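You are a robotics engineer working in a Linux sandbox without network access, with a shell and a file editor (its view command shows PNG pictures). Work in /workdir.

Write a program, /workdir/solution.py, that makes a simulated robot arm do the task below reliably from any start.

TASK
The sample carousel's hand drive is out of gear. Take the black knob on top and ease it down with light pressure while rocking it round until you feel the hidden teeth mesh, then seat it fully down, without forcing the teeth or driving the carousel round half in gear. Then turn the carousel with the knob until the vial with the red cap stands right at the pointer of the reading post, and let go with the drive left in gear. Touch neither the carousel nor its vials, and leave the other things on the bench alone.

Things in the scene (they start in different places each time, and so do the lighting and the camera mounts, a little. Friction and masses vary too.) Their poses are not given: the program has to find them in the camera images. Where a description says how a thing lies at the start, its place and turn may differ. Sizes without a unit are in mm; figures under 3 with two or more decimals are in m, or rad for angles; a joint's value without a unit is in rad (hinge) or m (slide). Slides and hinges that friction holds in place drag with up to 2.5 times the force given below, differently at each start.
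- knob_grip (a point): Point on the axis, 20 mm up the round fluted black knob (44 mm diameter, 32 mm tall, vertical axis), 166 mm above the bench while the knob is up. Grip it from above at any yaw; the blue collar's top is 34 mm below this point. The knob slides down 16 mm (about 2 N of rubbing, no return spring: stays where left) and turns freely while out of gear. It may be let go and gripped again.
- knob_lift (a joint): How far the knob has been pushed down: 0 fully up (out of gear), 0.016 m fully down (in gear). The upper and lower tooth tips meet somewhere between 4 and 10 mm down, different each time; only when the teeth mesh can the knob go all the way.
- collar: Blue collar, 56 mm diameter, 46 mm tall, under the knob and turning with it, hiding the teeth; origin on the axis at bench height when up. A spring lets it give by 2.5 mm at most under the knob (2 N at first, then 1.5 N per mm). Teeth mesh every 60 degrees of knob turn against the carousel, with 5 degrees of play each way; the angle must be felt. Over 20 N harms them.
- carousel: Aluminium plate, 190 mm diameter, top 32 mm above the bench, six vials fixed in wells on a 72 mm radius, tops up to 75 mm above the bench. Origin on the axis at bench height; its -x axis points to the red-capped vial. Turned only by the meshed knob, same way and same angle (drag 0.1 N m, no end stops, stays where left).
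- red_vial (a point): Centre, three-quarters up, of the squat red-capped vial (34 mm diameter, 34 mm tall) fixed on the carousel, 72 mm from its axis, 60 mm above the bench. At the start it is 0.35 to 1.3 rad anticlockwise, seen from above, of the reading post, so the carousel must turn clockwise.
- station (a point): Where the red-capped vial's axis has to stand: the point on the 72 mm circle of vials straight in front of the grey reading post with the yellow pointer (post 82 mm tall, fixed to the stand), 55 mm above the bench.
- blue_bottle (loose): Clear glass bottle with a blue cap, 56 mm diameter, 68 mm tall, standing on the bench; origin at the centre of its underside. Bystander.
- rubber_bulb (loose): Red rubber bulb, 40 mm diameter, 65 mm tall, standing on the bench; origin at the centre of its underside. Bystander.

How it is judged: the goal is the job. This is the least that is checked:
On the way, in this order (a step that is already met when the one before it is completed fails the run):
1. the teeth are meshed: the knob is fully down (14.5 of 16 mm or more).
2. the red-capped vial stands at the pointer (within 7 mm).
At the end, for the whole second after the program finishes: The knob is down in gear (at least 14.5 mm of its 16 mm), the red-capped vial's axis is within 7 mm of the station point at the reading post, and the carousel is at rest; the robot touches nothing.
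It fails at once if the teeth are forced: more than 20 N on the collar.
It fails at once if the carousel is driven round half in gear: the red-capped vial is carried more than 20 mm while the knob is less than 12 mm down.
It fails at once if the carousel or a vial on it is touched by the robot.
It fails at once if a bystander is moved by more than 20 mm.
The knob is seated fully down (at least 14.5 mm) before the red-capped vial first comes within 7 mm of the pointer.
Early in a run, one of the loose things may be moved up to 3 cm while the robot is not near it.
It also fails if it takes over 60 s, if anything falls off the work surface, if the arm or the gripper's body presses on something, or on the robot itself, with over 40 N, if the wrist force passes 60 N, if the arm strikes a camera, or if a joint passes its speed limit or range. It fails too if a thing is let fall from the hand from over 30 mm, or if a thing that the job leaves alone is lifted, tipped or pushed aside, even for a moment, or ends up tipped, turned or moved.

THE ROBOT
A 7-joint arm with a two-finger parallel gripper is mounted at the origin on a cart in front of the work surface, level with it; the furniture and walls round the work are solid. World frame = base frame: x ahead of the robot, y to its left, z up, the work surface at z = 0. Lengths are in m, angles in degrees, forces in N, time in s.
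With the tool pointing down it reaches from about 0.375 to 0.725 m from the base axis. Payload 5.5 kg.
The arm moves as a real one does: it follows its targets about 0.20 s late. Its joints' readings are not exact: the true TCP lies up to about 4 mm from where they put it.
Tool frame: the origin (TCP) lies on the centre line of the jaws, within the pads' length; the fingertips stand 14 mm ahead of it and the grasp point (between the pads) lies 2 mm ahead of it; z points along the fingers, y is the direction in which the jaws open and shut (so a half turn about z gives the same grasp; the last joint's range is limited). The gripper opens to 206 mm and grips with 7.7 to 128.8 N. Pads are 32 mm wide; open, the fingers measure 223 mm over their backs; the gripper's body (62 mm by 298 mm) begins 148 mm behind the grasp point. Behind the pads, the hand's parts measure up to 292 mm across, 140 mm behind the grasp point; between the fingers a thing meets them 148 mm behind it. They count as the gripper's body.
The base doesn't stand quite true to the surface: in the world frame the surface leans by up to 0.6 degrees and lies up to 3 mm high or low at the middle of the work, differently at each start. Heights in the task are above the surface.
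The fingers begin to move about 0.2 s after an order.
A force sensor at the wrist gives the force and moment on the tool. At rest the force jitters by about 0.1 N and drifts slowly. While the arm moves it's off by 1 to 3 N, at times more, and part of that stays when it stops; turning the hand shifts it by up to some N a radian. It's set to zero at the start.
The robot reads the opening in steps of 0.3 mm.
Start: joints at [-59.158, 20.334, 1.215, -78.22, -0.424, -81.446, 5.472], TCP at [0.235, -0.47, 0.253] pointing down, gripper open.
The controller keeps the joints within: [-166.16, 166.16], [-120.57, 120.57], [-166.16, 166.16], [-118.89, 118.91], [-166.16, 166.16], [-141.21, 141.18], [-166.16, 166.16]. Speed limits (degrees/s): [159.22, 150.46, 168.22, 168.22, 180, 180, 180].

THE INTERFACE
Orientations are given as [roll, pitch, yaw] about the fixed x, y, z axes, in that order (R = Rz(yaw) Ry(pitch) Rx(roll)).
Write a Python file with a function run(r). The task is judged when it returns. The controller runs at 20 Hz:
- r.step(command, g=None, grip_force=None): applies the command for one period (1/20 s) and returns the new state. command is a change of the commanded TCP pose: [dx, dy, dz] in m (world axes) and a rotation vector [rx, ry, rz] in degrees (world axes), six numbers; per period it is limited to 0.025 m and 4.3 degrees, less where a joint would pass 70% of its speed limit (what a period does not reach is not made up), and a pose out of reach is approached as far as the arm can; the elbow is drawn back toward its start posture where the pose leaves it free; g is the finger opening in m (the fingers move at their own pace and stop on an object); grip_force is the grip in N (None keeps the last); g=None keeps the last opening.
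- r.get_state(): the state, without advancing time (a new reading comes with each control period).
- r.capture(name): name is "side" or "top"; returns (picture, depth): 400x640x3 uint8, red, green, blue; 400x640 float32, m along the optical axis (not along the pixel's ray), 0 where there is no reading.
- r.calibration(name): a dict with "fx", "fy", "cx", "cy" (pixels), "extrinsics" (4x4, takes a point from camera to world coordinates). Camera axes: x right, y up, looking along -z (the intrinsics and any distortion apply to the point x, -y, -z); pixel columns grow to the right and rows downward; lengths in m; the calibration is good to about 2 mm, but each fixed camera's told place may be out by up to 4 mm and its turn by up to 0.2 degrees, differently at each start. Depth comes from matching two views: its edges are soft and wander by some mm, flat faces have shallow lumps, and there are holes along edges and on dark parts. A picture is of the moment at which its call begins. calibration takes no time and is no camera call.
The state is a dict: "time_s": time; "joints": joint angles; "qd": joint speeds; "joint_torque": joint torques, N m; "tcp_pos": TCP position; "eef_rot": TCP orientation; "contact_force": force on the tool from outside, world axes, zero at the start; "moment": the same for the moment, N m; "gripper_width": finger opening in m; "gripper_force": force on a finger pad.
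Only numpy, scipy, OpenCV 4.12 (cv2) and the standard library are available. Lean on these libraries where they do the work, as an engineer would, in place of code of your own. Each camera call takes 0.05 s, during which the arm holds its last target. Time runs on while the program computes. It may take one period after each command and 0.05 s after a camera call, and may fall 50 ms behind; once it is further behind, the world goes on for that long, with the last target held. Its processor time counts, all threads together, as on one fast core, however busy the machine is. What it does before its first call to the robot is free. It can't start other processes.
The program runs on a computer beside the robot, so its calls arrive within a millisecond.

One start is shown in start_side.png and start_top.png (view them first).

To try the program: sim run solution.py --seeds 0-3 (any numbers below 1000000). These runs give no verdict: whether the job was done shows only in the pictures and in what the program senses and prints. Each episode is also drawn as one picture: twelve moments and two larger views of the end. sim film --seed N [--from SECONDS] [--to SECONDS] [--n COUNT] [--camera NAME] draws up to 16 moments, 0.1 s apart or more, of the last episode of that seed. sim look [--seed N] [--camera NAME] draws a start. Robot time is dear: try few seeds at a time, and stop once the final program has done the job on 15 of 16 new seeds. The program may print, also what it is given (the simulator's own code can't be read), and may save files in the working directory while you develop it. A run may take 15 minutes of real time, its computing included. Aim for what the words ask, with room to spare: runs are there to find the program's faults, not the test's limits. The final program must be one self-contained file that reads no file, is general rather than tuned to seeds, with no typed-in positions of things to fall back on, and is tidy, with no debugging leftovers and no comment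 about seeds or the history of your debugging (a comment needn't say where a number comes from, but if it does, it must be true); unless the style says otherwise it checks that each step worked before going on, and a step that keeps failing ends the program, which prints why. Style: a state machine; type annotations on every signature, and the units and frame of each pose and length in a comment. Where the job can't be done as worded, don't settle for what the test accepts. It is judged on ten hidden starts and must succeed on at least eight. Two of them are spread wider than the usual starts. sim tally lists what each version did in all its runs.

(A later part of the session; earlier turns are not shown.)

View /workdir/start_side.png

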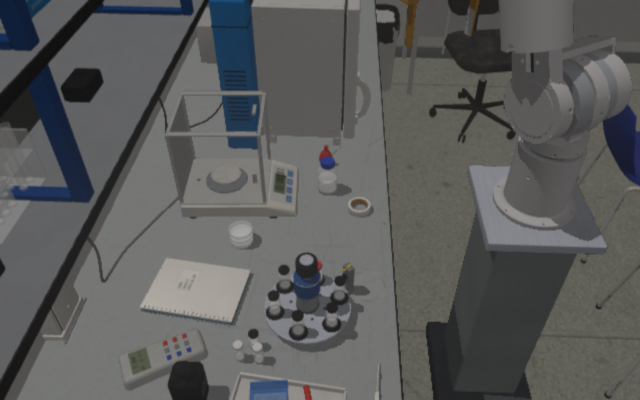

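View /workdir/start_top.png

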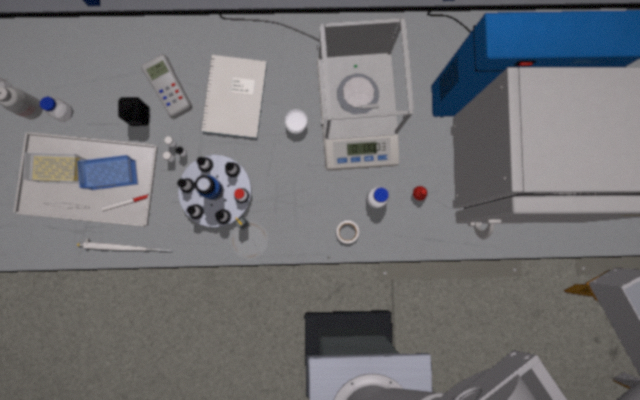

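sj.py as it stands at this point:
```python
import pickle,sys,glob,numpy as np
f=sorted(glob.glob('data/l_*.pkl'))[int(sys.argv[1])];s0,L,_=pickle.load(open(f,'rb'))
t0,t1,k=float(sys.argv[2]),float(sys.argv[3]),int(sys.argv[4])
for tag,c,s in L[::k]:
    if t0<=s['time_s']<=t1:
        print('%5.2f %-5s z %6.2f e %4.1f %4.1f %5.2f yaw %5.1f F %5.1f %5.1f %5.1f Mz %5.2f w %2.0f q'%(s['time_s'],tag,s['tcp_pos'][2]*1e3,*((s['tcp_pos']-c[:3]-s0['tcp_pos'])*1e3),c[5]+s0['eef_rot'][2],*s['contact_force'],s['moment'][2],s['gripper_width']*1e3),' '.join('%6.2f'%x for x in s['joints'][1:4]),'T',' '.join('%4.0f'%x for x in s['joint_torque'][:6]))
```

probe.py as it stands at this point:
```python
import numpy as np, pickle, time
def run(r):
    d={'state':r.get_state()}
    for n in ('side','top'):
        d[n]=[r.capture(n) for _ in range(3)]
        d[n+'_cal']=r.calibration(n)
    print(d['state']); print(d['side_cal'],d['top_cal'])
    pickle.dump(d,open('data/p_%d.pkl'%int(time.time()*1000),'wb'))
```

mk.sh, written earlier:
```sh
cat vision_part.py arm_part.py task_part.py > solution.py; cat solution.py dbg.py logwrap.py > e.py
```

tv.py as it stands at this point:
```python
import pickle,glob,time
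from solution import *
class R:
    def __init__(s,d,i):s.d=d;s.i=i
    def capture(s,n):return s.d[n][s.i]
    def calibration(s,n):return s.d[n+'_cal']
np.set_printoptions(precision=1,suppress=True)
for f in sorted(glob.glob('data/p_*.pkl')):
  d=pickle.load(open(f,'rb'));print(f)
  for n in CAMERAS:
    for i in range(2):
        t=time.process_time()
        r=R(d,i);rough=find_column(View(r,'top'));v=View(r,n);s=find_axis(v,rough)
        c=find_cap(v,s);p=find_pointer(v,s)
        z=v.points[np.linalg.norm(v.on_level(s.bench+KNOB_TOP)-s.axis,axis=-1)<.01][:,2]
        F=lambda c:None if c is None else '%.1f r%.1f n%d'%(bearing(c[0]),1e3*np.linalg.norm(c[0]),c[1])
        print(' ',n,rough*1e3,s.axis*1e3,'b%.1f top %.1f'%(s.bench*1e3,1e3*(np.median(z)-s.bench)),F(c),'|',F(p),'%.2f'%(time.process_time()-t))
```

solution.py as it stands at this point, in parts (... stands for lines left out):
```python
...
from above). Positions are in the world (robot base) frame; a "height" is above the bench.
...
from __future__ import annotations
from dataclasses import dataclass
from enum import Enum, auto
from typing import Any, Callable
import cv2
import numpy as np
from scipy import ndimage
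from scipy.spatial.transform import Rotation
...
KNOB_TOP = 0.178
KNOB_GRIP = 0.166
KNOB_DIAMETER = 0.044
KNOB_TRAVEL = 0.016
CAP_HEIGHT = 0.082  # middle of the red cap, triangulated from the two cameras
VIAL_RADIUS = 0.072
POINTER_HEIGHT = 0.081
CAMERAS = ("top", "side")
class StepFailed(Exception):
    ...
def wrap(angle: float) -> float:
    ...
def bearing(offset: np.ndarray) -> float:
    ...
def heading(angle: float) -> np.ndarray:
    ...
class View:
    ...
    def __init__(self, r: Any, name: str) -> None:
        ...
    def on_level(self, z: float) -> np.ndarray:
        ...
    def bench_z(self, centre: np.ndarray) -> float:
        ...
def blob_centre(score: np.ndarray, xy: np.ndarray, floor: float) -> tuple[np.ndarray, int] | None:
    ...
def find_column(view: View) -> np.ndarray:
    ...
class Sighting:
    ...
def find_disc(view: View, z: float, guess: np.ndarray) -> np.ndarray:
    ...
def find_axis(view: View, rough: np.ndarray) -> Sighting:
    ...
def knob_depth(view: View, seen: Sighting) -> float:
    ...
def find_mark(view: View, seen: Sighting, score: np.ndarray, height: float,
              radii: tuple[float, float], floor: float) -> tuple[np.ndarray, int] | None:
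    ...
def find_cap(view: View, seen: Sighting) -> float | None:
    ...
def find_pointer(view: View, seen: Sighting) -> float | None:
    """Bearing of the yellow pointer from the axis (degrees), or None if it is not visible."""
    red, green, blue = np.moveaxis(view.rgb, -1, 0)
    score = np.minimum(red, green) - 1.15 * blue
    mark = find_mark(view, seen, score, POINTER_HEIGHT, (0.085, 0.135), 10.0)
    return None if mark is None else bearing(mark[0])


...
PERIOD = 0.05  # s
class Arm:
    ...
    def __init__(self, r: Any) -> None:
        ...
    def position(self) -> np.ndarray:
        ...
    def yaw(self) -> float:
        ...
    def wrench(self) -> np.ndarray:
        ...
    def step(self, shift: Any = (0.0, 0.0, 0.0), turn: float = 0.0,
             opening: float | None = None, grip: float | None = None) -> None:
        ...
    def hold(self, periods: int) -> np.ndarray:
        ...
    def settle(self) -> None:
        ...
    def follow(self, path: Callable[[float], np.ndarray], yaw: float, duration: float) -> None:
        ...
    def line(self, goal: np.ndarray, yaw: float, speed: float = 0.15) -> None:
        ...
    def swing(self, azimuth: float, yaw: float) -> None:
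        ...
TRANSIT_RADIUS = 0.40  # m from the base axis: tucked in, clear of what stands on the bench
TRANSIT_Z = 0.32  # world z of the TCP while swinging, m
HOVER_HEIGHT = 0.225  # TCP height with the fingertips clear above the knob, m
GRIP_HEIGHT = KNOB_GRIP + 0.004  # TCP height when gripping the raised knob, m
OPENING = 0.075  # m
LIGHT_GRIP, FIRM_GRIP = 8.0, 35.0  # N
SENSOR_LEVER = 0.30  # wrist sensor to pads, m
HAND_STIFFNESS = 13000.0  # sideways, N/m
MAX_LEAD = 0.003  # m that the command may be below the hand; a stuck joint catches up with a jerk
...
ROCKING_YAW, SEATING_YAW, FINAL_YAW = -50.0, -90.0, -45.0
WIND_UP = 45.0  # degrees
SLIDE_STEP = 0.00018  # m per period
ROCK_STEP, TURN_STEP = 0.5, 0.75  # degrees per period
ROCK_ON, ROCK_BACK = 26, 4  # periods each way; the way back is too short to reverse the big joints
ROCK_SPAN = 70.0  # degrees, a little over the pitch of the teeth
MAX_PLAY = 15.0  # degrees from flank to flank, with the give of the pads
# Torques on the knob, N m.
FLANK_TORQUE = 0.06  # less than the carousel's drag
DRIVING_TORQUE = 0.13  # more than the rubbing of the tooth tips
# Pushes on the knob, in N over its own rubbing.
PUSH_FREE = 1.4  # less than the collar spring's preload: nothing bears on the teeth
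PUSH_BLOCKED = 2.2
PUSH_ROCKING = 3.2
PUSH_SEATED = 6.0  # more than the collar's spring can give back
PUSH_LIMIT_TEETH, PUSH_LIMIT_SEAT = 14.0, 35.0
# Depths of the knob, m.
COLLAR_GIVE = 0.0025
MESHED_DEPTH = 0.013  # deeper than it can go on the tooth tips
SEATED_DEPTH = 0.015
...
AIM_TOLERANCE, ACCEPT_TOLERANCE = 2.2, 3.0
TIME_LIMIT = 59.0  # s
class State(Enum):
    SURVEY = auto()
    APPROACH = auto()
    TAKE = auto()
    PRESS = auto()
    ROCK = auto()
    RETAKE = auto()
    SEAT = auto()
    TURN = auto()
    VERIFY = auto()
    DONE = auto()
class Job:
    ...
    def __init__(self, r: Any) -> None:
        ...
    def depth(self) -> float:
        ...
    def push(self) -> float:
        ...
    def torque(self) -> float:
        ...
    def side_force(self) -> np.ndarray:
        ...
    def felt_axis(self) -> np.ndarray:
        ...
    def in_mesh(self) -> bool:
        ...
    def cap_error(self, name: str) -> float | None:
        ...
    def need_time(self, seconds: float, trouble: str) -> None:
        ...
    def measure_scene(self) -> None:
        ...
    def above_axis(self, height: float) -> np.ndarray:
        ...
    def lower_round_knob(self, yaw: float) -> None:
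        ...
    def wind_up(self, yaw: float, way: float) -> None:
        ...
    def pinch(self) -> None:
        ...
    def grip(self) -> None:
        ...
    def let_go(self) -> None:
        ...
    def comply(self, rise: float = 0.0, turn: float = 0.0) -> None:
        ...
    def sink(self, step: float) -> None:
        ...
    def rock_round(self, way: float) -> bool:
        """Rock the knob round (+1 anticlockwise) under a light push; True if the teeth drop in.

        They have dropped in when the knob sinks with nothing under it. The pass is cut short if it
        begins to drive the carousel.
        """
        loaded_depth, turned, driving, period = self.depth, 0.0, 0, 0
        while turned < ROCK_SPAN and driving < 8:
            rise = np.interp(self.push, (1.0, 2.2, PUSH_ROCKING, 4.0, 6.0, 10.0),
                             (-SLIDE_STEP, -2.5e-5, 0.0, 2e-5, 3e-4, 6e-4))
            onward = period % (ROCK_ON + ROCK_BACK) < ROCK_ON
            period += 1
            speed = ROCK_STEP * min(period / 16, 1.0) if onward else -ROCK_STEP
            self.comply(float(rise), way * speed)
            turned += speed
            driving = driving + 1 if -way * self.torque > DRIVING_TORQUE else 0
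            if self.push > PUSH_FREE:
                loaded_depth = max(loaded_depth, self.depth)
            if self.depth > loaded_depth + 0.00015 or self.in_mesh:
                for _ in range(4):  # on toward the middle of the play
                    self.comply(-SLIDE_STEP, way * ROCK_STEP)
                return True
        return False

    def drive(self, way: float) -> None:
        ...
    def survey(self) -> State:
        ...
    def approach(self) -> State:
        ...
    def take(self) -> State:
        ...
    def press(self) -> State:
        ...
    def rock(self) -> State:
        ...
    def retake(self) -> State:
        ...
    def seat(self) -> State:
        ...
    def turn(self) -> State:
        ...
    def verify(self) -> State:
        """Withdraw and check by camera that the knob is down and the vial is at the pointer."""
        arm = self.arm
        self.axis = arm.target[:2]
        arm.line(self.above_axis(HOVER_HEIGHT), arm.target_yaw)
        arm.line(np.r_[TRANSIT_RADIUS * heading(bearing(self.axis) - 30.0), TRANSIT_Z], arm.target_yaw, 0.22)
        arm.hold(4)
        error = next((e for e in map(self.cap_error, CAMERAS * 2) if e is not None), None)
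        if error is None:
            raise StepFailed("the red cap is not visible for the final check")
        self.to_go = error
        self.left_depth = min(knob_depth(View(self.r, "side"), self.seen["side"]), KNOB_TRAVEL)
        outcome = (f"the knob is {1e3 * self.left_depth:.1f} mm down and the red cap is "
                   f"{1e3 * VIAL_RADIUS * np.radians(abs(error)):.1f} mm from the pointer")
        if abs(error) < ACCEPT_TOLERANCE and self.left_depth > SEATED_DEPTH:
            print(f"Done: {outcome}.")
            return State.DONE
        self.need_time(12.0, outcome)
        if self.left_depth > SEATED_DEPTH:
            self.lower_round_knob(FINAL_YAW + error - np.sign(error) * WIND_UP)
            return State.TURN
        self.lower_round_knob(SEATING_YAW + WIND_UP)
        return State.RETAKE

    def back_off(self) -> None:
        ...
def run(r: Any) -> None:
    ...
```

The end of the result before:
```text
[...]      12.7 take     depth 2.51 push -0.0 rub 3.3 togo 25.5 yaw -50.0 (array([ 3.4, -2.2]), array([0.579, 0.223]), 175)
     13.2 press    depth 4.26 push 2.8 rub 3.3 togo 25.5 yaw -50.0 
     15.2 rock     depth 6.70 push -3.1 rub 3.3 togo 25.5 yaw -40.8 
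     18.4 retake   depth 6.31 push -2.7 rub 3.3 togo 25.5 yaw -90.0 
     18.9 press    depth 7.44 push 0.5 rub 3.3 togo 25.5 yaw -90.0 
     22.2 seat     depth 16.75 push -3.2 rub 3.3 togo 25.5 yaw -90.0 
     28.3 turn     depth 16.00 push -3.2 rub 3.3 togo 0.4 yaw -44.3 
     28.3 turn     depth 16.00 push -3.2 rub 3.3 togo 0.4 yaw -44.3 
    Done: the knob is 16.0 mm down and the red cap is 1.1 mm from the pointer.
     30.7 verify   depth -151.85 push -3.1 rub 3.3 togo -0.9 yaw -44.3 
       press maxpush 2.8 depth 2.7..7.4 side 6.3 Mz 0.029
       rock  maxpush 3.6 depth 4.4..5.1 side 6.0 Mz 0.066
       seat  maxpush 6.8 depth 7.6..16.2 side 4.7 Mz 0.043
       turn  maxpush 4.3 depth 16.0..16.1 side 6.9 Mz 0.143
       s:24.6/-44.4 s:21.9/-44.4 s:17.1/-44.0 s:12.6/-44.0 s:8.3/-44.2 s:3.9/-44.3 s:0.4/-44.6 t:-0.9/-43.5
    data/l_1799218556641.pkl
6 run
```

```bash
cd /workdir; ls data/l_* | tail -6; python sj.py -6 13.8 18.9 1 | head -3; python sj.py -5 13.8 18.9 2
```

```text
data/l_1799218498082.pkl
data/l_1799218510702.pkl
data/l_1799218511460.pkl
data/l_1799218514397.pkl
data/l_1799218556205.pkl
data/l_1799218556641.pkl
13.84 press z 159.77 e -0.4 -0.4  1.79 yaw -50.0 F   4.3   5.6   2.6 Mz -0.01 w 43 q  37.77   4.57 -64.37 T  -19 -120    7   14   -8    2
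13.89 press z 159.58 e -0.4 -0.4  1.78 yaw -50.0 F   4.4   5.6   2.6 Mz -0.01 w 43 q  37.76   4.61 -64.40 T  -19 -120    7   14   -8    2
13.94 press z 159.41 e -0.4 -0.4  1.79 yaw -50.0 F   4.2   5.6   2.7 Mz -0.02 w 43 q  37.76   4.66 -64.43 T  -19 -120    7   14   -8    2
13.83 press z 161.79 e -0.2 -0.3  1.44 yaw -50.0 F   3.3   4.0   1.3 Mz -0.03 w 43 q  41.41   6.67 -57.19 T  -19 -126    7   16   -8    3
13.93 press z 161.45 e -0.2 -0.3  1.46 yaw -50.0 F   3.1   4.0   4.0 Mz -0.02 w 43 q  41.40   6.76 -57.26 T  -19 -126    7   16   -8    3
14.03 rock  z 161.21 e -0.2 -0.3  1.23 yaw -49.9 F   2.2   3.7   4.4 Mz -0.03 w 43 q  41.38   6.84 -57.33 T  -20 -124    7   15   -8    4
14.13 rock  z 160.85 e -0.1 -0.3  0.87 yaw -49.7 F   1.8   3.9   5.1 Mz -0.05 w 43 q  41.36   6.92 -57.41 T  -20 -124    7   16   -8    3
14.23 rock  z 160.59 e -0.1 -0.3  0.58 yaw -49.3 F   1.6   4.1   5.5 Mz -0.05 w 43 q  41.35   7.03 -57.47 T  -20 -125    7   16   -8    4
14.33 rock  z 160.55 e -0.1 -0.3  0.45 yaw -48.9 F   1.5   4.1   5.1 Mz -0.08 w 43 q  41.32   7.15 -57.52 T  -21 -125    7   16   -8    4
14.43 rock  z 160.56 e -0.1 -0.3  0.44 yaw -48.3 F   1.4   4.1   4.4 Mz -0.07 w 43 q  41.29   7.30 -57.57 T  -21 -125    8   16   -8    4
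14.53 rock  z 160.55 e -0.1 -0.3  0.43 yaw -47.6 F   1.0   4.7   5.2 Mz -0.06 w 43 q  41.25   7.46 -57.63 T  -21 -125    7   16   -8    4
14.63 rock  z 160.54 e -0.0 -0.3  0.40 yaw -46.7 F   1.0   4.4   5.1 Mz -0.06 w 43 q  41.21   7.64 -57.70 T  -21 -124    7   16   -8    4
14.73 rock  z 160.54 e -0.0 -0.3  0.36 yaw -45.8 F   0.5   4.3   4.8 Mz -0.05 w 43 q  41.16   7.84 -57.77 T  -21 -125    7   16   -8    4
14.83 rock  z 160.55 e  0.0 -0.3  0.35 yaw -44.8 F   0.2   4.7   4.9 Mz -0.04 w 43 q  41.11   8.06 -57.84 T  -21 -124    7   16   -8    4
14.93 rock  z 160.55 e  0.0 -0.3  0.32 yaw -43.8 F  -0.0   4.9   4.7 Mz -0.04 w 43 q  41.06   8.29 -57.92 T  -21 -125    7   16   -8    4
15.03 rock  z 160.55 e  0.0 -0.3  0.33 yaw -42.8 F   0.2   4.8   4.5 Mz -0.05 w 43 q  41.01   8.51 -58.00 T  -21 -125    7   16   -8    4
15.13 rock  z 160.56 e  0.0 -0.3  0.35 yaw -41.8 F   0.1   5.0   4.2 Mz -0.05 w 43 q  40.96   8.73 -58.07 T  -21 -125    7   16   -9    4
15.23 rock  z 160.56 e  0.0 -0.3  0.38 yaw -40.8 F   0.1   5.1   3.9 Mz -0.06 w 43 q  40.91   8.94 -58.14 T  -21 -125    7   17   -9    4
15.33 rock  z 160.56 e  0.0 -0.3  0.42 yaw -41.8 F   0.1   5.0   3.8 Mz -0.05 w 43 q  40.87   9.13 -58.21 T  -19 -123    5   17   -8    4
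15.43 rock  z 160.56 e  0.0 -0.3  0.46 yaw -42.8 F   0.3   4.7   3.9 Mz -0.05 w 43 q  40.85   9.20 -58.24 T  -16 -121    1   18   -8    4
15.53 rock  z 160.56 e  0.0 -0.3  0.48 yaw -41.8 F   0.3   4.8   3.9 Mz  0.04 w 43 q  40.85   9.20 -58.24 T  -10 -116   -8   21   -6    4
15.63 rock  z 160.56 e  0.0 -0.3  0.52 yaw -40.8 F   0.3   4.8   4.0 Mz  0.05 w 43 q  40.85   9.20 -58.24 T  -13 -118   -7   20   -6    4
15.73 rock  z 160.55 e  0.0 -0.3  0.54 yaw -39.8 F   0.7   4.9   4.2 Mz -0.06 w 43 q  40.85   9.20 -58.24 T  -20 -122    1   17   -8    4
15.83 rock  z 160.49 e  0.2 -0.4  0.49 yaw -38.8 F  -1.6   6.0   6.1 Mz -0.07 w 43 q  40.85   9.22 -58.26 T  -24 -128   11   15  -10    4
15.93 rock  z 160.35 e  0.1 -0.3  0.15 yaw -37.8 F  -1.2   5.4   5.6 Mz -0.06 w 43 q  40.82   9.39 -58.33 T  -23 -125    7   17   -9    4
16.03 rock  z 160.40 e  0.1 -0.3  0.14 yaw -36.8 F  -0.4   5.1   3.3 Mz -0.07 w 43 q  40.78   9.58 -58.40 T  -22 -125    7   17   -9    4
16.13 rock  z 160.41 e  0.1 -0.3  0.34 yaw -35.8 F  -0.1   5.1   2.7 Mz -0.07 w 43 q  40.73   9.79 -58.46 T  -22 -126    7   17   -9    4
16.23 rock  z 160.41 e  0.1 -0.3  0.65 yaw -34.8 F   0.3   5.8   2.2 Mz -0.07 w 43 q  40.69  10.00 -58.53 T  -21 -125    6   17   -9    4
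16.33 rock  z 160.36 e  0.1 -0.3  0.87 yaw -33.8 F  -0.9   5.3   5.0 Mz -0.06 w 43 q  40.65  10.16 -58.60 T  -21 -124    7   16   -9    4
16.43 rock  z 160.26 e  0.1 -0.3  0.68 yaw -32.8 F  -1.4   5.2   5.4 Mz -0.07 w 43 q  40.62  10.31 -58.67 T  -22 -123    7   16   -9    4
16.53 rock  z 160.15 e  0.1 -0.3  0.43 yaw -31.8 F  -1.3   5.4   5.8 Mz -0.06 w 43 q  40.59  10.45 -58.74 T  -22 -123    7   17   -9    4
16.63 rock  z 160.15 e  0.1 -0.3  0.27 yaw -30.8 F  -1.4   5.2   4.9 Mz -0.06 w 43 q  40.56  10.60 -58.79 T  -22 -124    7   17   -9    4
16.73 rock  z 160.17 e  0.1 -0.3  0.29 yaw -29.8 F  -1.6   5.1   4.2 Mz -0.07 w 43 q  40.53  10.74 -58.83 T  -22 -125    7   17   -9    4
16.83 rock  z 160.18 e  0.1 -0.3  0.33 yaw -30.8 F  -1.6   5.1   3.7 Mz -0.06 w 43 q  40.50  10.87 -58.87 T  -19 -124    5   18   -9    4
16.93 rock  z 160.18 e  0.1 -0.3  0.37 yaw -31.8 F  -1.3   4.6   3.6 Mz -0.06 w 43 q  40.50  10.90 -58.88 T  -13 -119   -3   20   -7    3
17.03 rock  z 160.18 e  0.1 -0.3  0.42 yaw -30.8 F  -1.2   4.9   3.7 Mz  0.03 w 43 q  40.50  10.91 -58.88 T   -4 -113  -17   24   -4    3
17.13 rock  z 160.18 e  0.1 -0.3  0.46 yaw -29.8 F  -1.4   5.4   3.5 Mz  0.05 w 43 q  40.50  10.90 -58.88 T   -3 -111  -22   26   -2    3
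17.23 rock  z 160.19 e  0.2 -0.4  0.58 yaw -28.8 F  -2.1   7.5   3.0 Mz -0.07 w 43 q  40.50  10.89 -58.88 T   -7 -113  -17   24   -3    3
17.33 rock  z 160.19 e  0.2 -0.5  0.80 yaw -27.8 F  -2.0   6.8   2.5 Mz -0.07 w 43 q  40.50  10.89 -58.88 T  -13 -117   -9   21   -5    4
17.43 rock  z 160.20 e  0.2 -0.5  1.15 yaw -26.8 F  -2.1   7.0   2.3 Mz -0.07 w 43 q  40.50  10.89 -58.88 T  -18 -120   -1   18   -7    4
17.53 rock  z 160.14 e  0.2 -0.4  1.42 yaw -25.8 F  -2.7   5.9   5.8 Mz -0.07 w 43 q  40.50  10.89 -58.89 T  -23 -122    7   16   -9    4
17.63 rock  z 159.76 e  0.2 -0.4  0.85 yaw -24.8 F  -1.9   5.9   6.4 Mz -0.07 w 43 q  40.50  10.93 -58.95 T  -23 -125    8   16   -9    4
17.73 rock  z 159.39 e  0.1 -0.4  0.15 yaw -23.8 F  -1.1   5.5   6.3 Mz -0.07 w 43 q  40.50  11.05 -59.01 T  -22 -127    7   17   -9    4
17.83 rock  z 159.47 e  0.1 -0.3  0.06 yaw -22.8 F  -2.1   4.9   1.8 Mz -0.06 w 43 q  40.47  11.17 -59.04 T  -21 -125    7   18   -9    4
17.93 rock  z 159.47 e  0.2 -0.4  0.43 yaw -21.8 F  -1.7   4.8   0.6 Mz -0.04 w 43 q  40.44  11.31 -59.09 T  -22 -127    8   18   -9    3
18.03 rock  z 159.40 e  0.0 -0.3  0.72 yaw -20.8 F  -0.2   5.3   1.9 Mz -0.00 w 43 q  40.41  11.48 -59.15 T  -21 -126    5   18   -9    4
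18.13 rock  z 159.35 e  0.1 -0.3  1.02 yaw -19.8 F  -0.9   5.3   1.6 Mz -0.01 w 43 q  40.39  11.59 -59.20 T  -21 -125    7   17   -9    4
18.23 rock  z 159.05 e  0.1 -0.4  1.09 yaw -18.8 F  -1.0   5.9   1.6 Mz -0.02 w 43 q  40.37  11.67 -59.26 T  -22 -125    7   17   -9    4
18.33 rock  z 158.66 e  0.1 -0.3  1.05 yaw -17.8 F  -1.1   5.6   1.2 Mz -0.01 w 43 q  40.37  11.75 -59.34 T  -22 -126    7   17   -9    4
18.43 rock  z 158.29 e  0.1 -0.3  0.86 yaw -17.3 F  -1.0   5.8   1.3 Mz -0.01 w 43 q  40.36  11.83 -59.40 T  -22 -126    7   17   -9    4
18.53 rock  z 157.96 e  0.0 -0.3  0.54 yaw -17.3 F  -0.3   5.5   1.3 Mz -0.01 w 43 q  40.36  11.89 -59.46 T  -20 -125    5   18   -9    4
18.63 rock  z 157.90 e  0.1 -0.5  0.48 yaw -17.3 F  -0.3   0.4   0.4 Mz  0.00 w 49 q  40.36  11.89 -59.47 T  -16 -122    1   19   -7    4
18.73 rock  z 157.92 e  0.2 -0.6  0.61 yaw -17.3 F  -0.2   0.3   0.2 Mz  0.00 w 69 q  40.36  11.89 -59.47 T  -12 -119   -6   20   -6    4
18.83 retak z 157.92 e  0.2 -0.6  0.61 yaw -18.0 F  -0.3   0.4   0.1 Mz -0.00 w 74 q  40.36  11.89 -59.47 T   -4 -114  -16   22   -3    4
```

```bash
cd /workdir; python - <<'E'
s=open('task_part.py').read()
def rep(a,b):
    global s
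    assert a in s,a
    s=s.replace(a,b)
rep('''(1.0, 2.2, PUSH_ROCKING, 4.0, 6.0, 10.0),
                             (-SLIDE_STEP, -2.5e-5, 0.0, 2e-5, 3e-4, 6e-4))''','''(0.4, PUSH_FREE, PUSH_ROCKING, 4.0, 6.0, 10.0),
                             (-SLIDE_STEP, -2.5e-5, 0.0, 2e-5, 2.5e-4, 6e-4))''')
rep("PUSH_ROCKING = 3.2","PUSH_ROCKING = 2.8")
rep("= 26, 4 ","= 27, 3 ")
rep("DRIVING_TORQUE = 0.13","DRIVING_TORQUE = 0.105")
open('task_part.py','w').write(s)
E
cat >> dbg.py <<'E'
_t0=Job.turn
def _t1(self):
    self.cap_error('side');return _t0(self)
Job.turn=_t1
E
sh mk.sh
inj(){ cat solution.py dbg.py > $1.py; cat >> $1.py; cat logwrap.py >> $1.py; }
tw(){ inj $1 <<E
_ap=Job.approach
def _a2(self):
    o=_ap(self);self.grip()
    for _ in range(40): self.comply(2e-5,$2/40)
    self.let_go();return o
Job.approach=_a2
E
}
tw i_long -29; tw i_direct 29
inj i_err <<'E'
_ms=Job.measure_scene
def _m2(self):
    _ms(self);self.axis=self.axis+[.006,.006];self.bench+=.004
Job.measure_scene=_m2
_c3=Job.cap_error
Job.cap_error=lambda s,n: None if n=='side' else _c3(s,n)
E
inj i_over <<'E'
_c3=Job.cap_error
def _c4(s,n):
    e=_c3(s,n)
    return e if e is None or n=='top' or s.arm.state['time_s']>35.5 else e+6
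Job.cap_error=_c4
E
F='grep -v -e drawn -e printed -e approach'
for p in i_long:21 i_direct:21 i_err:2 i_over:3; do echo == $p; sim run ${p%:*}.py --seeds ${p#*:} | $F; done
```

```text
== i_long:21
seed 21: ran (34.16 s, 0.16 s of it while the program computed)
  peaks (forces smoothed over 0.04 s; joint_speed as a share of its limit): {'wrist_N': 15.84, 'joint_speed': 0.39}
     16.2 take     depth 2.60 push 0.0 rub 1.4 togo 61.9 yaw -50.0 (array([ 1.9, -1.4]), array([0.578, 0.349]), 159)
     19.1 press    depth 13.04 push 0.1 rub 1.4 togo 61.9 yaw -50.0 
     20.8 seat     depth 16.38 push -1.2 rub 1.4 togo 61.9 yaw -50.0 
     30.1 turn     depth 16.80 push -1.0 rub 1.4 togo -0.0 yaw -49.6 
     30.1 turn     depth 16.80 push -1.0 rub 1.4 togo -0.0 yaw -49.6 
          camera depth 15.79
    Done: the knob is 15.8 mm down and the red cap is 0.3 mm from the pointer.
     32.7 verify   depth -151.14 push -1.1 rub 1.4 togo -0.2 yaw -49.6 
       appro maxpush 0.2 depth -0.2..0.1 side 3.6 Mz 0.041
       take  maxpush 1.6 depth 0.0..2.6 side 7.4 Mz 0.028
       press maxpush 0.4 depth 2.8..13.0 side 4.7 Mz 0.022
       seat  maxpush 7.2 depth 13.2..16.1 side 5.2 Mz 0.011
       turn  maxpush 3.0 depth 15.9..16.0 side 4.6 Mz 0.146
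       s:62.4/-112.5 s:59.1/-49.6 s:54.5/-49.6 s:49.5/-49.2 s:43.8/-48.0 s:40.1/-48.8 s:35.7/-48.8 s:31.3/-48.9 s:26.8/-48.9 s:22.4/-49.0 s:17.9/-49.1 s:13.3/-49.0 s:9.2/-49.4 s:4.8/-49.5 s:1.1/-49.6 s:-0.0/-49.5 s:-0.0/-49.5 t:-0.2/-49.4
    data/l_1799218662898.pkl
1 run
== i_direct:21
seed 21: ran (34.63 s, 0.13 s of it while the program computed)
  peaks (forces smoothed over 0.04 s; joint_speed as a share of its limit): {'wrist_N': 11.23, 'joint_speed': 0.4}
     16.9 take     depth 3.16 push 0.0 rub 1.3 togo 61.9 yaw -50.0 (array([ 2. , -1.5]), array([0.578, 0.349]), 159)
     19.6 press    depth 13.01 push -0.0 rub 1.3 togo 61.9 yaw -50.0 
     21.4 seat     depth 16.50 push -1.3 rub 1.3 togo 61.9 yaw -50.0 
     30.5 turn     depth 16.40 push -1.1 rub 1.3 togo 0.1 yaw -47.9 
     30.5 turn     depth 16.40 push -1.1 rub 1.3 togo 0.1 yaw -47.9 
          camera depth 15.89
    Done: the knob is 15.9 mm down and the red cap is 0.0 mm from the pointer.
     33.2 verify   depth -151.13 push -1.1 rub 1.3 togo -0.0 yaw -47.9 
       appro maxpush 1.9 depth 0.0..2.4 side 7.6 Mz 0.043
       take  maxpush 1.3 depth 2.3..3.2 side 4.1 Mz 0.014
       press maxpush 0.2 depth 3.4..13.0 side 4.4 Mz 0.024
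       seat  maxpush 6.3 depth 13.2..16.1 side 5.3 Mz 0.017
       turn  maxpush 5.0 depth 15.9..16.0 side 8.0 Mz 0.168
       s:62.5/-112.5 s:61.6/-47.8 s:57.4/-47.9 s:53.0/-48.0 s:48.0/-47.6 s:42.5/-46.5 s:38.5/-47.0 s:34.1/-47.1 s:29.8/-47.3 s:25.2/-47.2 s:20.7/-47.2 s:16.3/-47.3 s:12.0/-47.5 s:7.8/-47.9 s:3.4/-47.9 s:0.1/-47.9 s:0.0/-47.8 t:-0.0/-47.9
    data/l_1799218718211.pkl
1 run
== i_err:2
seed 2: ran (37.68 s, 0.08 s of it while the program computed)
  peaks (forces smoothed over 0.04 s; joint_speed as a share of its limit): {'wrist_N': 16.39, 'joint_speed': 0.4}
     12.9 take     depth 2.60 push 0.1 rub 3.0 togo 55.6 yaw -50.0 (array([-9.3, -9.1]), array([0.625, 0.245]), 147)
     14.7 press    depth 8.99 push 2.9 rub 3.0 togo 55.6 yaw -50.0 
     19.1 rock     depth 11.13 push -2.7 rub 3.0 togo 55.6 yaw -18.7 
     22.6 retake   depth 11.18 push -1.7 rub 3.0 togo 55.6 yaw -90.0 
     23.0 press    depth 12.09 push -0.2 rub 3.0 togo 55.6 yaw -90.0 
     25.1 seat     depth 16.80 push -2.9 rub 3.0 togo 55.6 yaw -90.0 
     33.8 turn     depth 16.21 push -3.0 rub 3.0 togo 0.0 yaw -50.1 
     33.8 turn     depth 16.21 push -3.0 rub 3.0 togo 0.0 yaw -50.1 
          camera depth 16.18
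    Done: the knob is 16.0 mm down and the red cap is 1.1 mm from the pointer.
     36.3 verify   depth -149.63 push -3.2 rub 3.0 togo 0.8 yaw -50.1 
       take  maxpush 3.2 depth -0.1..2.6 side 8.5 Mz 0.042
       press maxpush 2.9 depth 2.8..12.1 side 3.7 Mz 0.032
       rock  maxpush 3.6 depth 9.1..10.6 side 4.3 Mz 0.065
       retak maxpush -1.7 depth 11.2..11.2 side 2.0 Mz 0.019
       seat  maxpush 6.2 depth 12.3..16.2 side 4.4 Mz 0.018
       turn  maxpush 4.3 depth 15.9..16.0 side 10.8 Mz 0.151
       t:0.8/-51.0
    data/l_1799218762439.pkl
1 run
== i_over:3
seed 3: ran (49.94 s, 0.14 s of it while the program computed)
  peaks (forces smoothed over 0.04 s; joint_speed as a share of its limit): {'wrist_N': 16.98, 'joint_speed': 0.4}
     12.5 take     depth 2.68 push 0.1 rub 3.8 togo 33.3 yaw -50.0 (array([0.9, 1.8]), array([0.597, 0.299]), -176)
     13.7 press    depth 7.16 push 3.0 rub 3.8 togo 33.3 yaw -50.0 
     16.3 rock     depth 9.57 push -3.3 rub 3.8 togo 33.3 yaw -34.8 
     19.6 retake   depth 9.00 push -3.7 rub 3.8 togo 33.3 yaw -90.0 
     20.1 press    depth 10.33 push 0.1 rub 3.8 togo 33.3 yaw -90.0 
     22.7 seat     depth 16.80 push -3.2 rub 3.8 togo 33.3 yaw -90.0 
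     30.3 turn     depth 16.12 push -3.6 rub 3.8 togo -0.2 yaw -53.2 
     30.3 turn     depth 16.12 push -3.6 rub 3.8 togo -0.2 yaw -53.2 
          camera depth 15.84
     36.4 verify   depth 8.37 push -4.6 rub 3.8 togo -4.2 yaw -4.2 
     45.9 turn     depth 16.31 push -3.6 rub 3.8 togo -0.0 yaw -30.5 
     45.9 turn     depth 16.31 push -3.6 rub 3.8 togo -0.0 yaw -30.5 
          camera depth 15.84
    Done: the knob is 15.8 mm down and the red cap is 2.6 mm from the pointer.
     48.5 verify   depth -149.87 push -3.5 rub 3.8 togo 2.1 yaw -30.5 
       take  maxpush 4.0 depth -0.1..2.7 side 9.0 Mz 0.025
       press maxpush 3.0 depth 2.9..10.3 side 7.5 Mz 0.020
       rock  maxpush 3.7 depth 7.3..8.4 side 7.6 Mz 0.077
       retak maxpush -3.7 depth 9.0..9.0 side 1.5 Mz 0.013
       seat  maxpush 6.8 depth 10.5..16.2 side 4.4 Mz 0.020
       turn  maxpush 3.4 depth 15.8..16.1 side 9.1 Mz 0.147
       s:32.8/-122.8 s:29.0/-48.0 s:24.1/-47.7 s:19.7/-47.7 s:15.0/-47.6 s:10.4/-47.5 s:5.7/-47.2 s:0.9/-47.0 s:-3.3/-47.2 s:-6.2/-47.0 s:-6.1/-47.1 t:-4.2/-49.1 s:-6.2/2.1 s:-6.1/-30.9 s:-5.2/-30.8 s:-4.2/-30.8 s:-3.3/-30.7 s:-2.3/-30.7 s:-1.5/-30.5 s:-0.0/-30.5 s:-0.0/-30.5 t:2.1/-32.6
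    data/l_1799218836715.pkl
1 run
```

```bash
cd /workdir; python - <<'E'
s=open('vision_part.py').read()
a='''    score = np.minimum(red, green) - 1.15 * blue
'''
assert a in s
s=s.replace(a,'''    raised = (view.depth == 0) | (view.points[..., 2] > seen.bench + 0.045)
    score = np.where(raised, np.minimum(red, green) - 1.15 * blue, 0.0)
''')
open('vision_part.py','w').write(s)
s=open('task_part.py').read()
a=s[s.index("        error = next((e"):s.index("        self.left_depth = min(knob_depth")]
s=s.replace(a,'''        errors = [error for error in map(self.cap_error, CAMERAS) if error is not None]
        if not errors:
            raise StepFailed("the red cap is not visible for the final check")
        self.to_go = error = float(np.mean(errors))
''')
open('task_part.py','w').write(s)
E
sh mk.sh
cat solution.py dbg.py > i_long.py; cat >> i_long.py <<E
_ap=Job.approach
def _a2(self):
    o=_ap(self);self.grip()
    for _ in range(40): self.comply(2e-5,-21/40)
    self.let_go();return o
Job.approach=_a2
E
cat logwrap.py >> i_long.py; sim run i_long.py --seeds 21 | grep -v drawn
sed -i 's/range(3)/range(1)/; /print/d' probe.py; sim run probe.py --seeds 100-123 >/dev/null
cat > tv.py <<'E'
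import pickle,glob,solution
from solution import *
class R:
    def __init__(s,d):s.d=d
    def capture(s,n):return s.d[n][0]
    def calibration(s,n):return s.d[n+'_cal']
bc=solution.blob_centre;last=[]
def b2(sc,xy,fl):
    o=bc(sc,xy,fl);last.append('pk%3.0f n%2d r%3.0f'%(sc.max(),o[1],1e3*np.linalg.norm(o[0])) if o else 'pk%3.0f none'%sc.max());return o
solution.blob_centre=b2
T=[]
for f in sorted(glob.glob('data/p_*.pkl')):
  d=pickle.load(open(f,'rb'));r=R(d);V=[View(r,n) for n in CAMERAS]
  try:
    rough=find_column(V[0]);S=[find_axis(v,rough) for v in V];last.clear()
    c=[find_cap(v,s) for v,s in zip(V,S)];p=[find_pointer(v,s) for v,s in zip(V,S)]
    D=lambda x:' None' if None in x else '%5.1f'%wrap(x[1]-x[0])
    print(np.round(S[0].axis,3),'d %4.1f'%(1e3*np.linalg.norm(S[0].axis-S[1].axis)),'ptr %4.0f togo %3.0f'%(p[0],wrap(c[0]-p[0])),'dcap',D(c),'dptr',D(p),' | '.join(last))
  except Exception as e:print(f,'FAIL',e)
  T.append(d['top'][0][0][80:280,130:370,::-1])
T=T[:30];cv2.imwrite('c.png',np.vstack([np.hstack(T[i:i+6]) for i in range(0,30,6)]))
E
python tv.py
```

View /workdir/c.png

```text
seed 21: ran (34.65 s, 0.1 s of it while the program computed)
  peaks (forces smoothed over 0.04 s; joint_speed as a share of its limit): {'wrist_N': 17.5, 'joint_speed': 0.39}
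  printed:
      8.2 approach depth 0.12 push 0.1 rub 0.0 togo 61.9 yaw 40.0 
     16.3 take     depth 2.61 push 0.1 rub 1.4 togo 61.9 yaw -50.0 (array([ 1.9, -1.4]), array([0.578, 0.349]), 159)
     19.2 press    depth 13.04 push 0.5 rub 1.4 togo 61.9 yaw -50.0 
     20.8 seat     depth 16.30 push -1.2 rub 1.4 togo 61.9 yaw -50.0 
     30.6 turn     depth 16.96 push -1.0 rub 1.4 togo 0.1 yaw -57.3 
     30.6 turn     depth 16.96 push -1.0 rub 1.4 togo 0.1 yaw -57.3 
          camera depth 15.79
    Done: the knob is 15.8 mm down and the red cap is 0.5 mm from the pointer.
     33.2 verify   depth -151.14 push -1.3 rub 1.4 togo 0.4 yaw -57.3 
       appro maxpush 0.2 depth -0.3..0.1 side 3.9 Mz 0.039
       take  maxpush 1.5 depth 0.0..2.6 side 7.1 Mz 0.034
       press maxpush 0.7 depth 2.8..13.0 side 4.7 Mz 0.024
       seat  maxpush 6.3 depth 13.2..16.0 side 5.1 Mz 0.009
       turn  maxpush 2.8 depth 15.9..16.0 side 4.7 Mz 0.144
       s:62.4/-112.5 s:61.7/-56.7 s:56.2/-55.8 s:52.1/-56.3 s:47.8/-56.5 s:43.4/-56.5 s:39.0/-56.6 s:34.5/-56.6 s:30.1/-56.8 s:25.6/-56.7 s:21.2/-56.8 s:16.6/-56.8 s:12.2/-56.9 s:8.1/-57.2 s:3.7/-57.3 s:0.1/-57.4 s:0.0/-57.4 t:-0.1/-57.2 s:0.9/-58.3
    data/l_1799218928526.pkl
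1 run
[0.624 0.288] d  4.9 ptr  151 togo  66 dcap  -0.4 dptr   0.7 pk124 n86 r 72 | pk 88 n82 r 72 | pk 65 n14 r111 | pk 98 n10 r113
[0.597 0.299] d  0.5 ptr -176 togo  33 dcap  -0.5 dptr  -0.5 pk135 n82 r 71 | pk 88 n82 r 71 | pk 67 n18 r110 | pk 77 n 5 r112
[0.527 0.363] d  9.1 ptr -144 togo  39 dcap  None dptr   0.6 pk122 n85 r 72 | pk 92 n23 r 76 | pk 81 n22 r109 | pk122 n 8 r115
[0.618 0.239] d  2.0 ptr  147 togo  55 dcap  -1.4 dptr   0.1 pk120 n85 r 72 | pk 95 n78 r 71 | pk 60 n15 r109 | pk104 n 8 r113
[0.529 0.304] d  6.8 ptr  162 togo  47 dcap   0.5 dptr   0.6 pk127 n90 r 73 | pk 87 n81 r 73 | pk 65 n18 r108 | pk 76 n 8 r113
[0.59  0.382] d  0.8 ptr  163 togo  30 dcap  -0.0 dptr   0.5 pk122 n80 r 72 | pk113 n94 r 72 | pk 64 n15 r109 | pk111 n 9 r114
[0.593 0.365] d 11.1 ptr  178 togo  52 dcap   0.3 dptr   0.7 pk115 n80 r 71 | pk 80 n89 r 72 | pk 64 n10 r114 | pk 72 n12 r113
[0.562 0.312] d  3.7 ptr -173 togo  51 dcap   0.3 dptr  -0.3 pk139 n89 r 72 | pk100 n78 r 72 | pk 58 n16 r107 | pk101 n 8 r112
[0.563 0.293] d  6.2 ptr -161 togo  50 dcap  None dptr   0.2 pk136 n87 r 72 | pk103 n54 r 74 | pk 61 n13 r111 | pk 84 n 8 r114
[0.593 0.368] d  4.7 ptr  159 togo  64 dcap   0.4 dptr   0.6 pk128 n84 r 72 | pk101 n94 r 73 | pk 56 n21 r108 | pk116 n11 r114
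[0.534 0.394] d  0.9 ptr  167 togo  48 dcap   0.1 dptr   0.6 pk125 n80 r 72 | pk 97 n97 r 73 | pk 80 n18 r110 | pk110 n10 r113
[0.572 0.227] d  3.2 ptr -178 togo  53 dcap  -0.1 dptr   0.2 pk115 n89 r 71 | pk 84 n71 r 72 | pk 66 n19 r108 | pk 77 n 5 r113
[0.589 0.401] d 13.2 ptr -173 togo  37 dcap   0.4 dptr   0.8 pk138 n80 r 73 | pk101 n97 r 73 | pk 65 n13 r112 | pk108 n 9 r113
[0.544 0.194] d  1.9 ptr -166 togo  37 dcap   0.2 dptr   0.4 pk121 n91 r 73 | pk100 n65 r 72 | pk 54 n13 r109 | pk 81 n 8 r114
[0.59  0.248] d  6.7 ptr  166 togo  44 dcap  -0.6 dptr  -0.6 pk131 n89 r 72 | pk104 n75 r 72 | pk 61 n14 r110 | pk105 n10 r112
[0.563 0.373] d  4.4 ptr  180 togo  29 dcap  -1.0 dptr  -0.5 pk121 n79 r 72 | pk 94 n94 r 71 | pk 61 n17 r110 | pk 93 n12 r112
[0.593 0.301] d  2.6 ptr -174 togo  46 dcap   0.1 dptr   0.5 pk126 n88 r 73 | pk 94 n82 r 72 | pk 63 n19 r107 | pk 77 n10 r112
[0.605 0.362] d  7.2 ptr -172 togo  46 dcap  -0.5 dptr  -0.1 pk 88 n70 r 72 | pk 83 n93 r 72 | pk 52 n15 r108 | pk116 n 9 r111
[0.566 0.279] d  2.7 ptr -171 togo  57 dcap  -0.6 dptr   0.8 pk124 n88 r 72 | pk 97 n64 r 73 | pk 47 n17 r107 | pk 81 n10 r113
[0.522 0.286] d  8.6 ptr  154 togo  34 dcap  -0.6 dptr  -0.2 pk112 n90 r 71 | pk100 n90 r 71 | pk 68 n20 r106 | pk102 n11 r112
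[0.533 0.401] d  2.9 ptr -161 togo  23 dcap  -0.3 dptr   0.3 pk 91 n67 r 73 | pk 85 n88 r 73 | pk 40 n 9 r113 | pk 89 n 8 r114
[0.555 0.29 ] d  6.9 ptr -164 togo  54 dcap  None dptr   0.1 pk115 n90 r 72 | pk107 n52 r 74 | pk 54 n20 r107 | pk106 n 9 r113
[0.55  0.239] d  1.0 ptr  166 togo  43 dcap  -1.7 dptr   0.1 pk 91 n78 r 71 | pk 52 n72 r 70 | pk 42 n18 r108 | pk 44 n 9 r113
[0.592 0.264] d  3.9 ptr -158 togo  50 dcap  None dptr   0.3 pk118 n88 r 72 | pk 98 n44 r 74 | pk 62 n15 r109 | pk 85 n 9 r112
[0.626 0.315] d  4.5 ptr  163 togo  37 dcap  -0.1 dptr   0.1 pk121 n79 r 72 | pk 95 n84 r 71 | pk 49 n16 r109 | pk 85 n 8 r112
[0.607 0.234] d  3.3 ptr  154 togo  44 dcap  -0.2 dptr   0.4 pk139 n88 r 72 | pk 96 n75 r 71 | pk 64 n19 r108 | pk113 n 9 r113
[0.526 0.319] d  2.5 ptr -158 togo  51 dcap  None dptr   0.5 pk133 n88 r 73 | pk 96 n38 r 76 | pk 60 n14 r109 | pk 95 n 8 r115
[0.597 0.261] d  5.8 ptr -173 togo  57 dcap  -0.9 dptr   0.1 pk100 n77 r 72 | pk 93 n73 r 71 | pk 64 n20 r110 | pk110 n 7 r113
[0.539 0.326] d  6.6 ptr  168 togo  57 dcap   0.5 dptr   0.1 pk107 n80 r 72 | pk 91 n85 r 73 | pk 47 n14 r109 | pk 73 n11 r113
[0.59  0.224] d  8.0 ptr  155 togo  43 dcap  -0.6 dptr   0.3 pk121 n85 r 72 | pk 84 n84 r 72 | pk 66 n18 r108 | pk 95 n10 r113
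```

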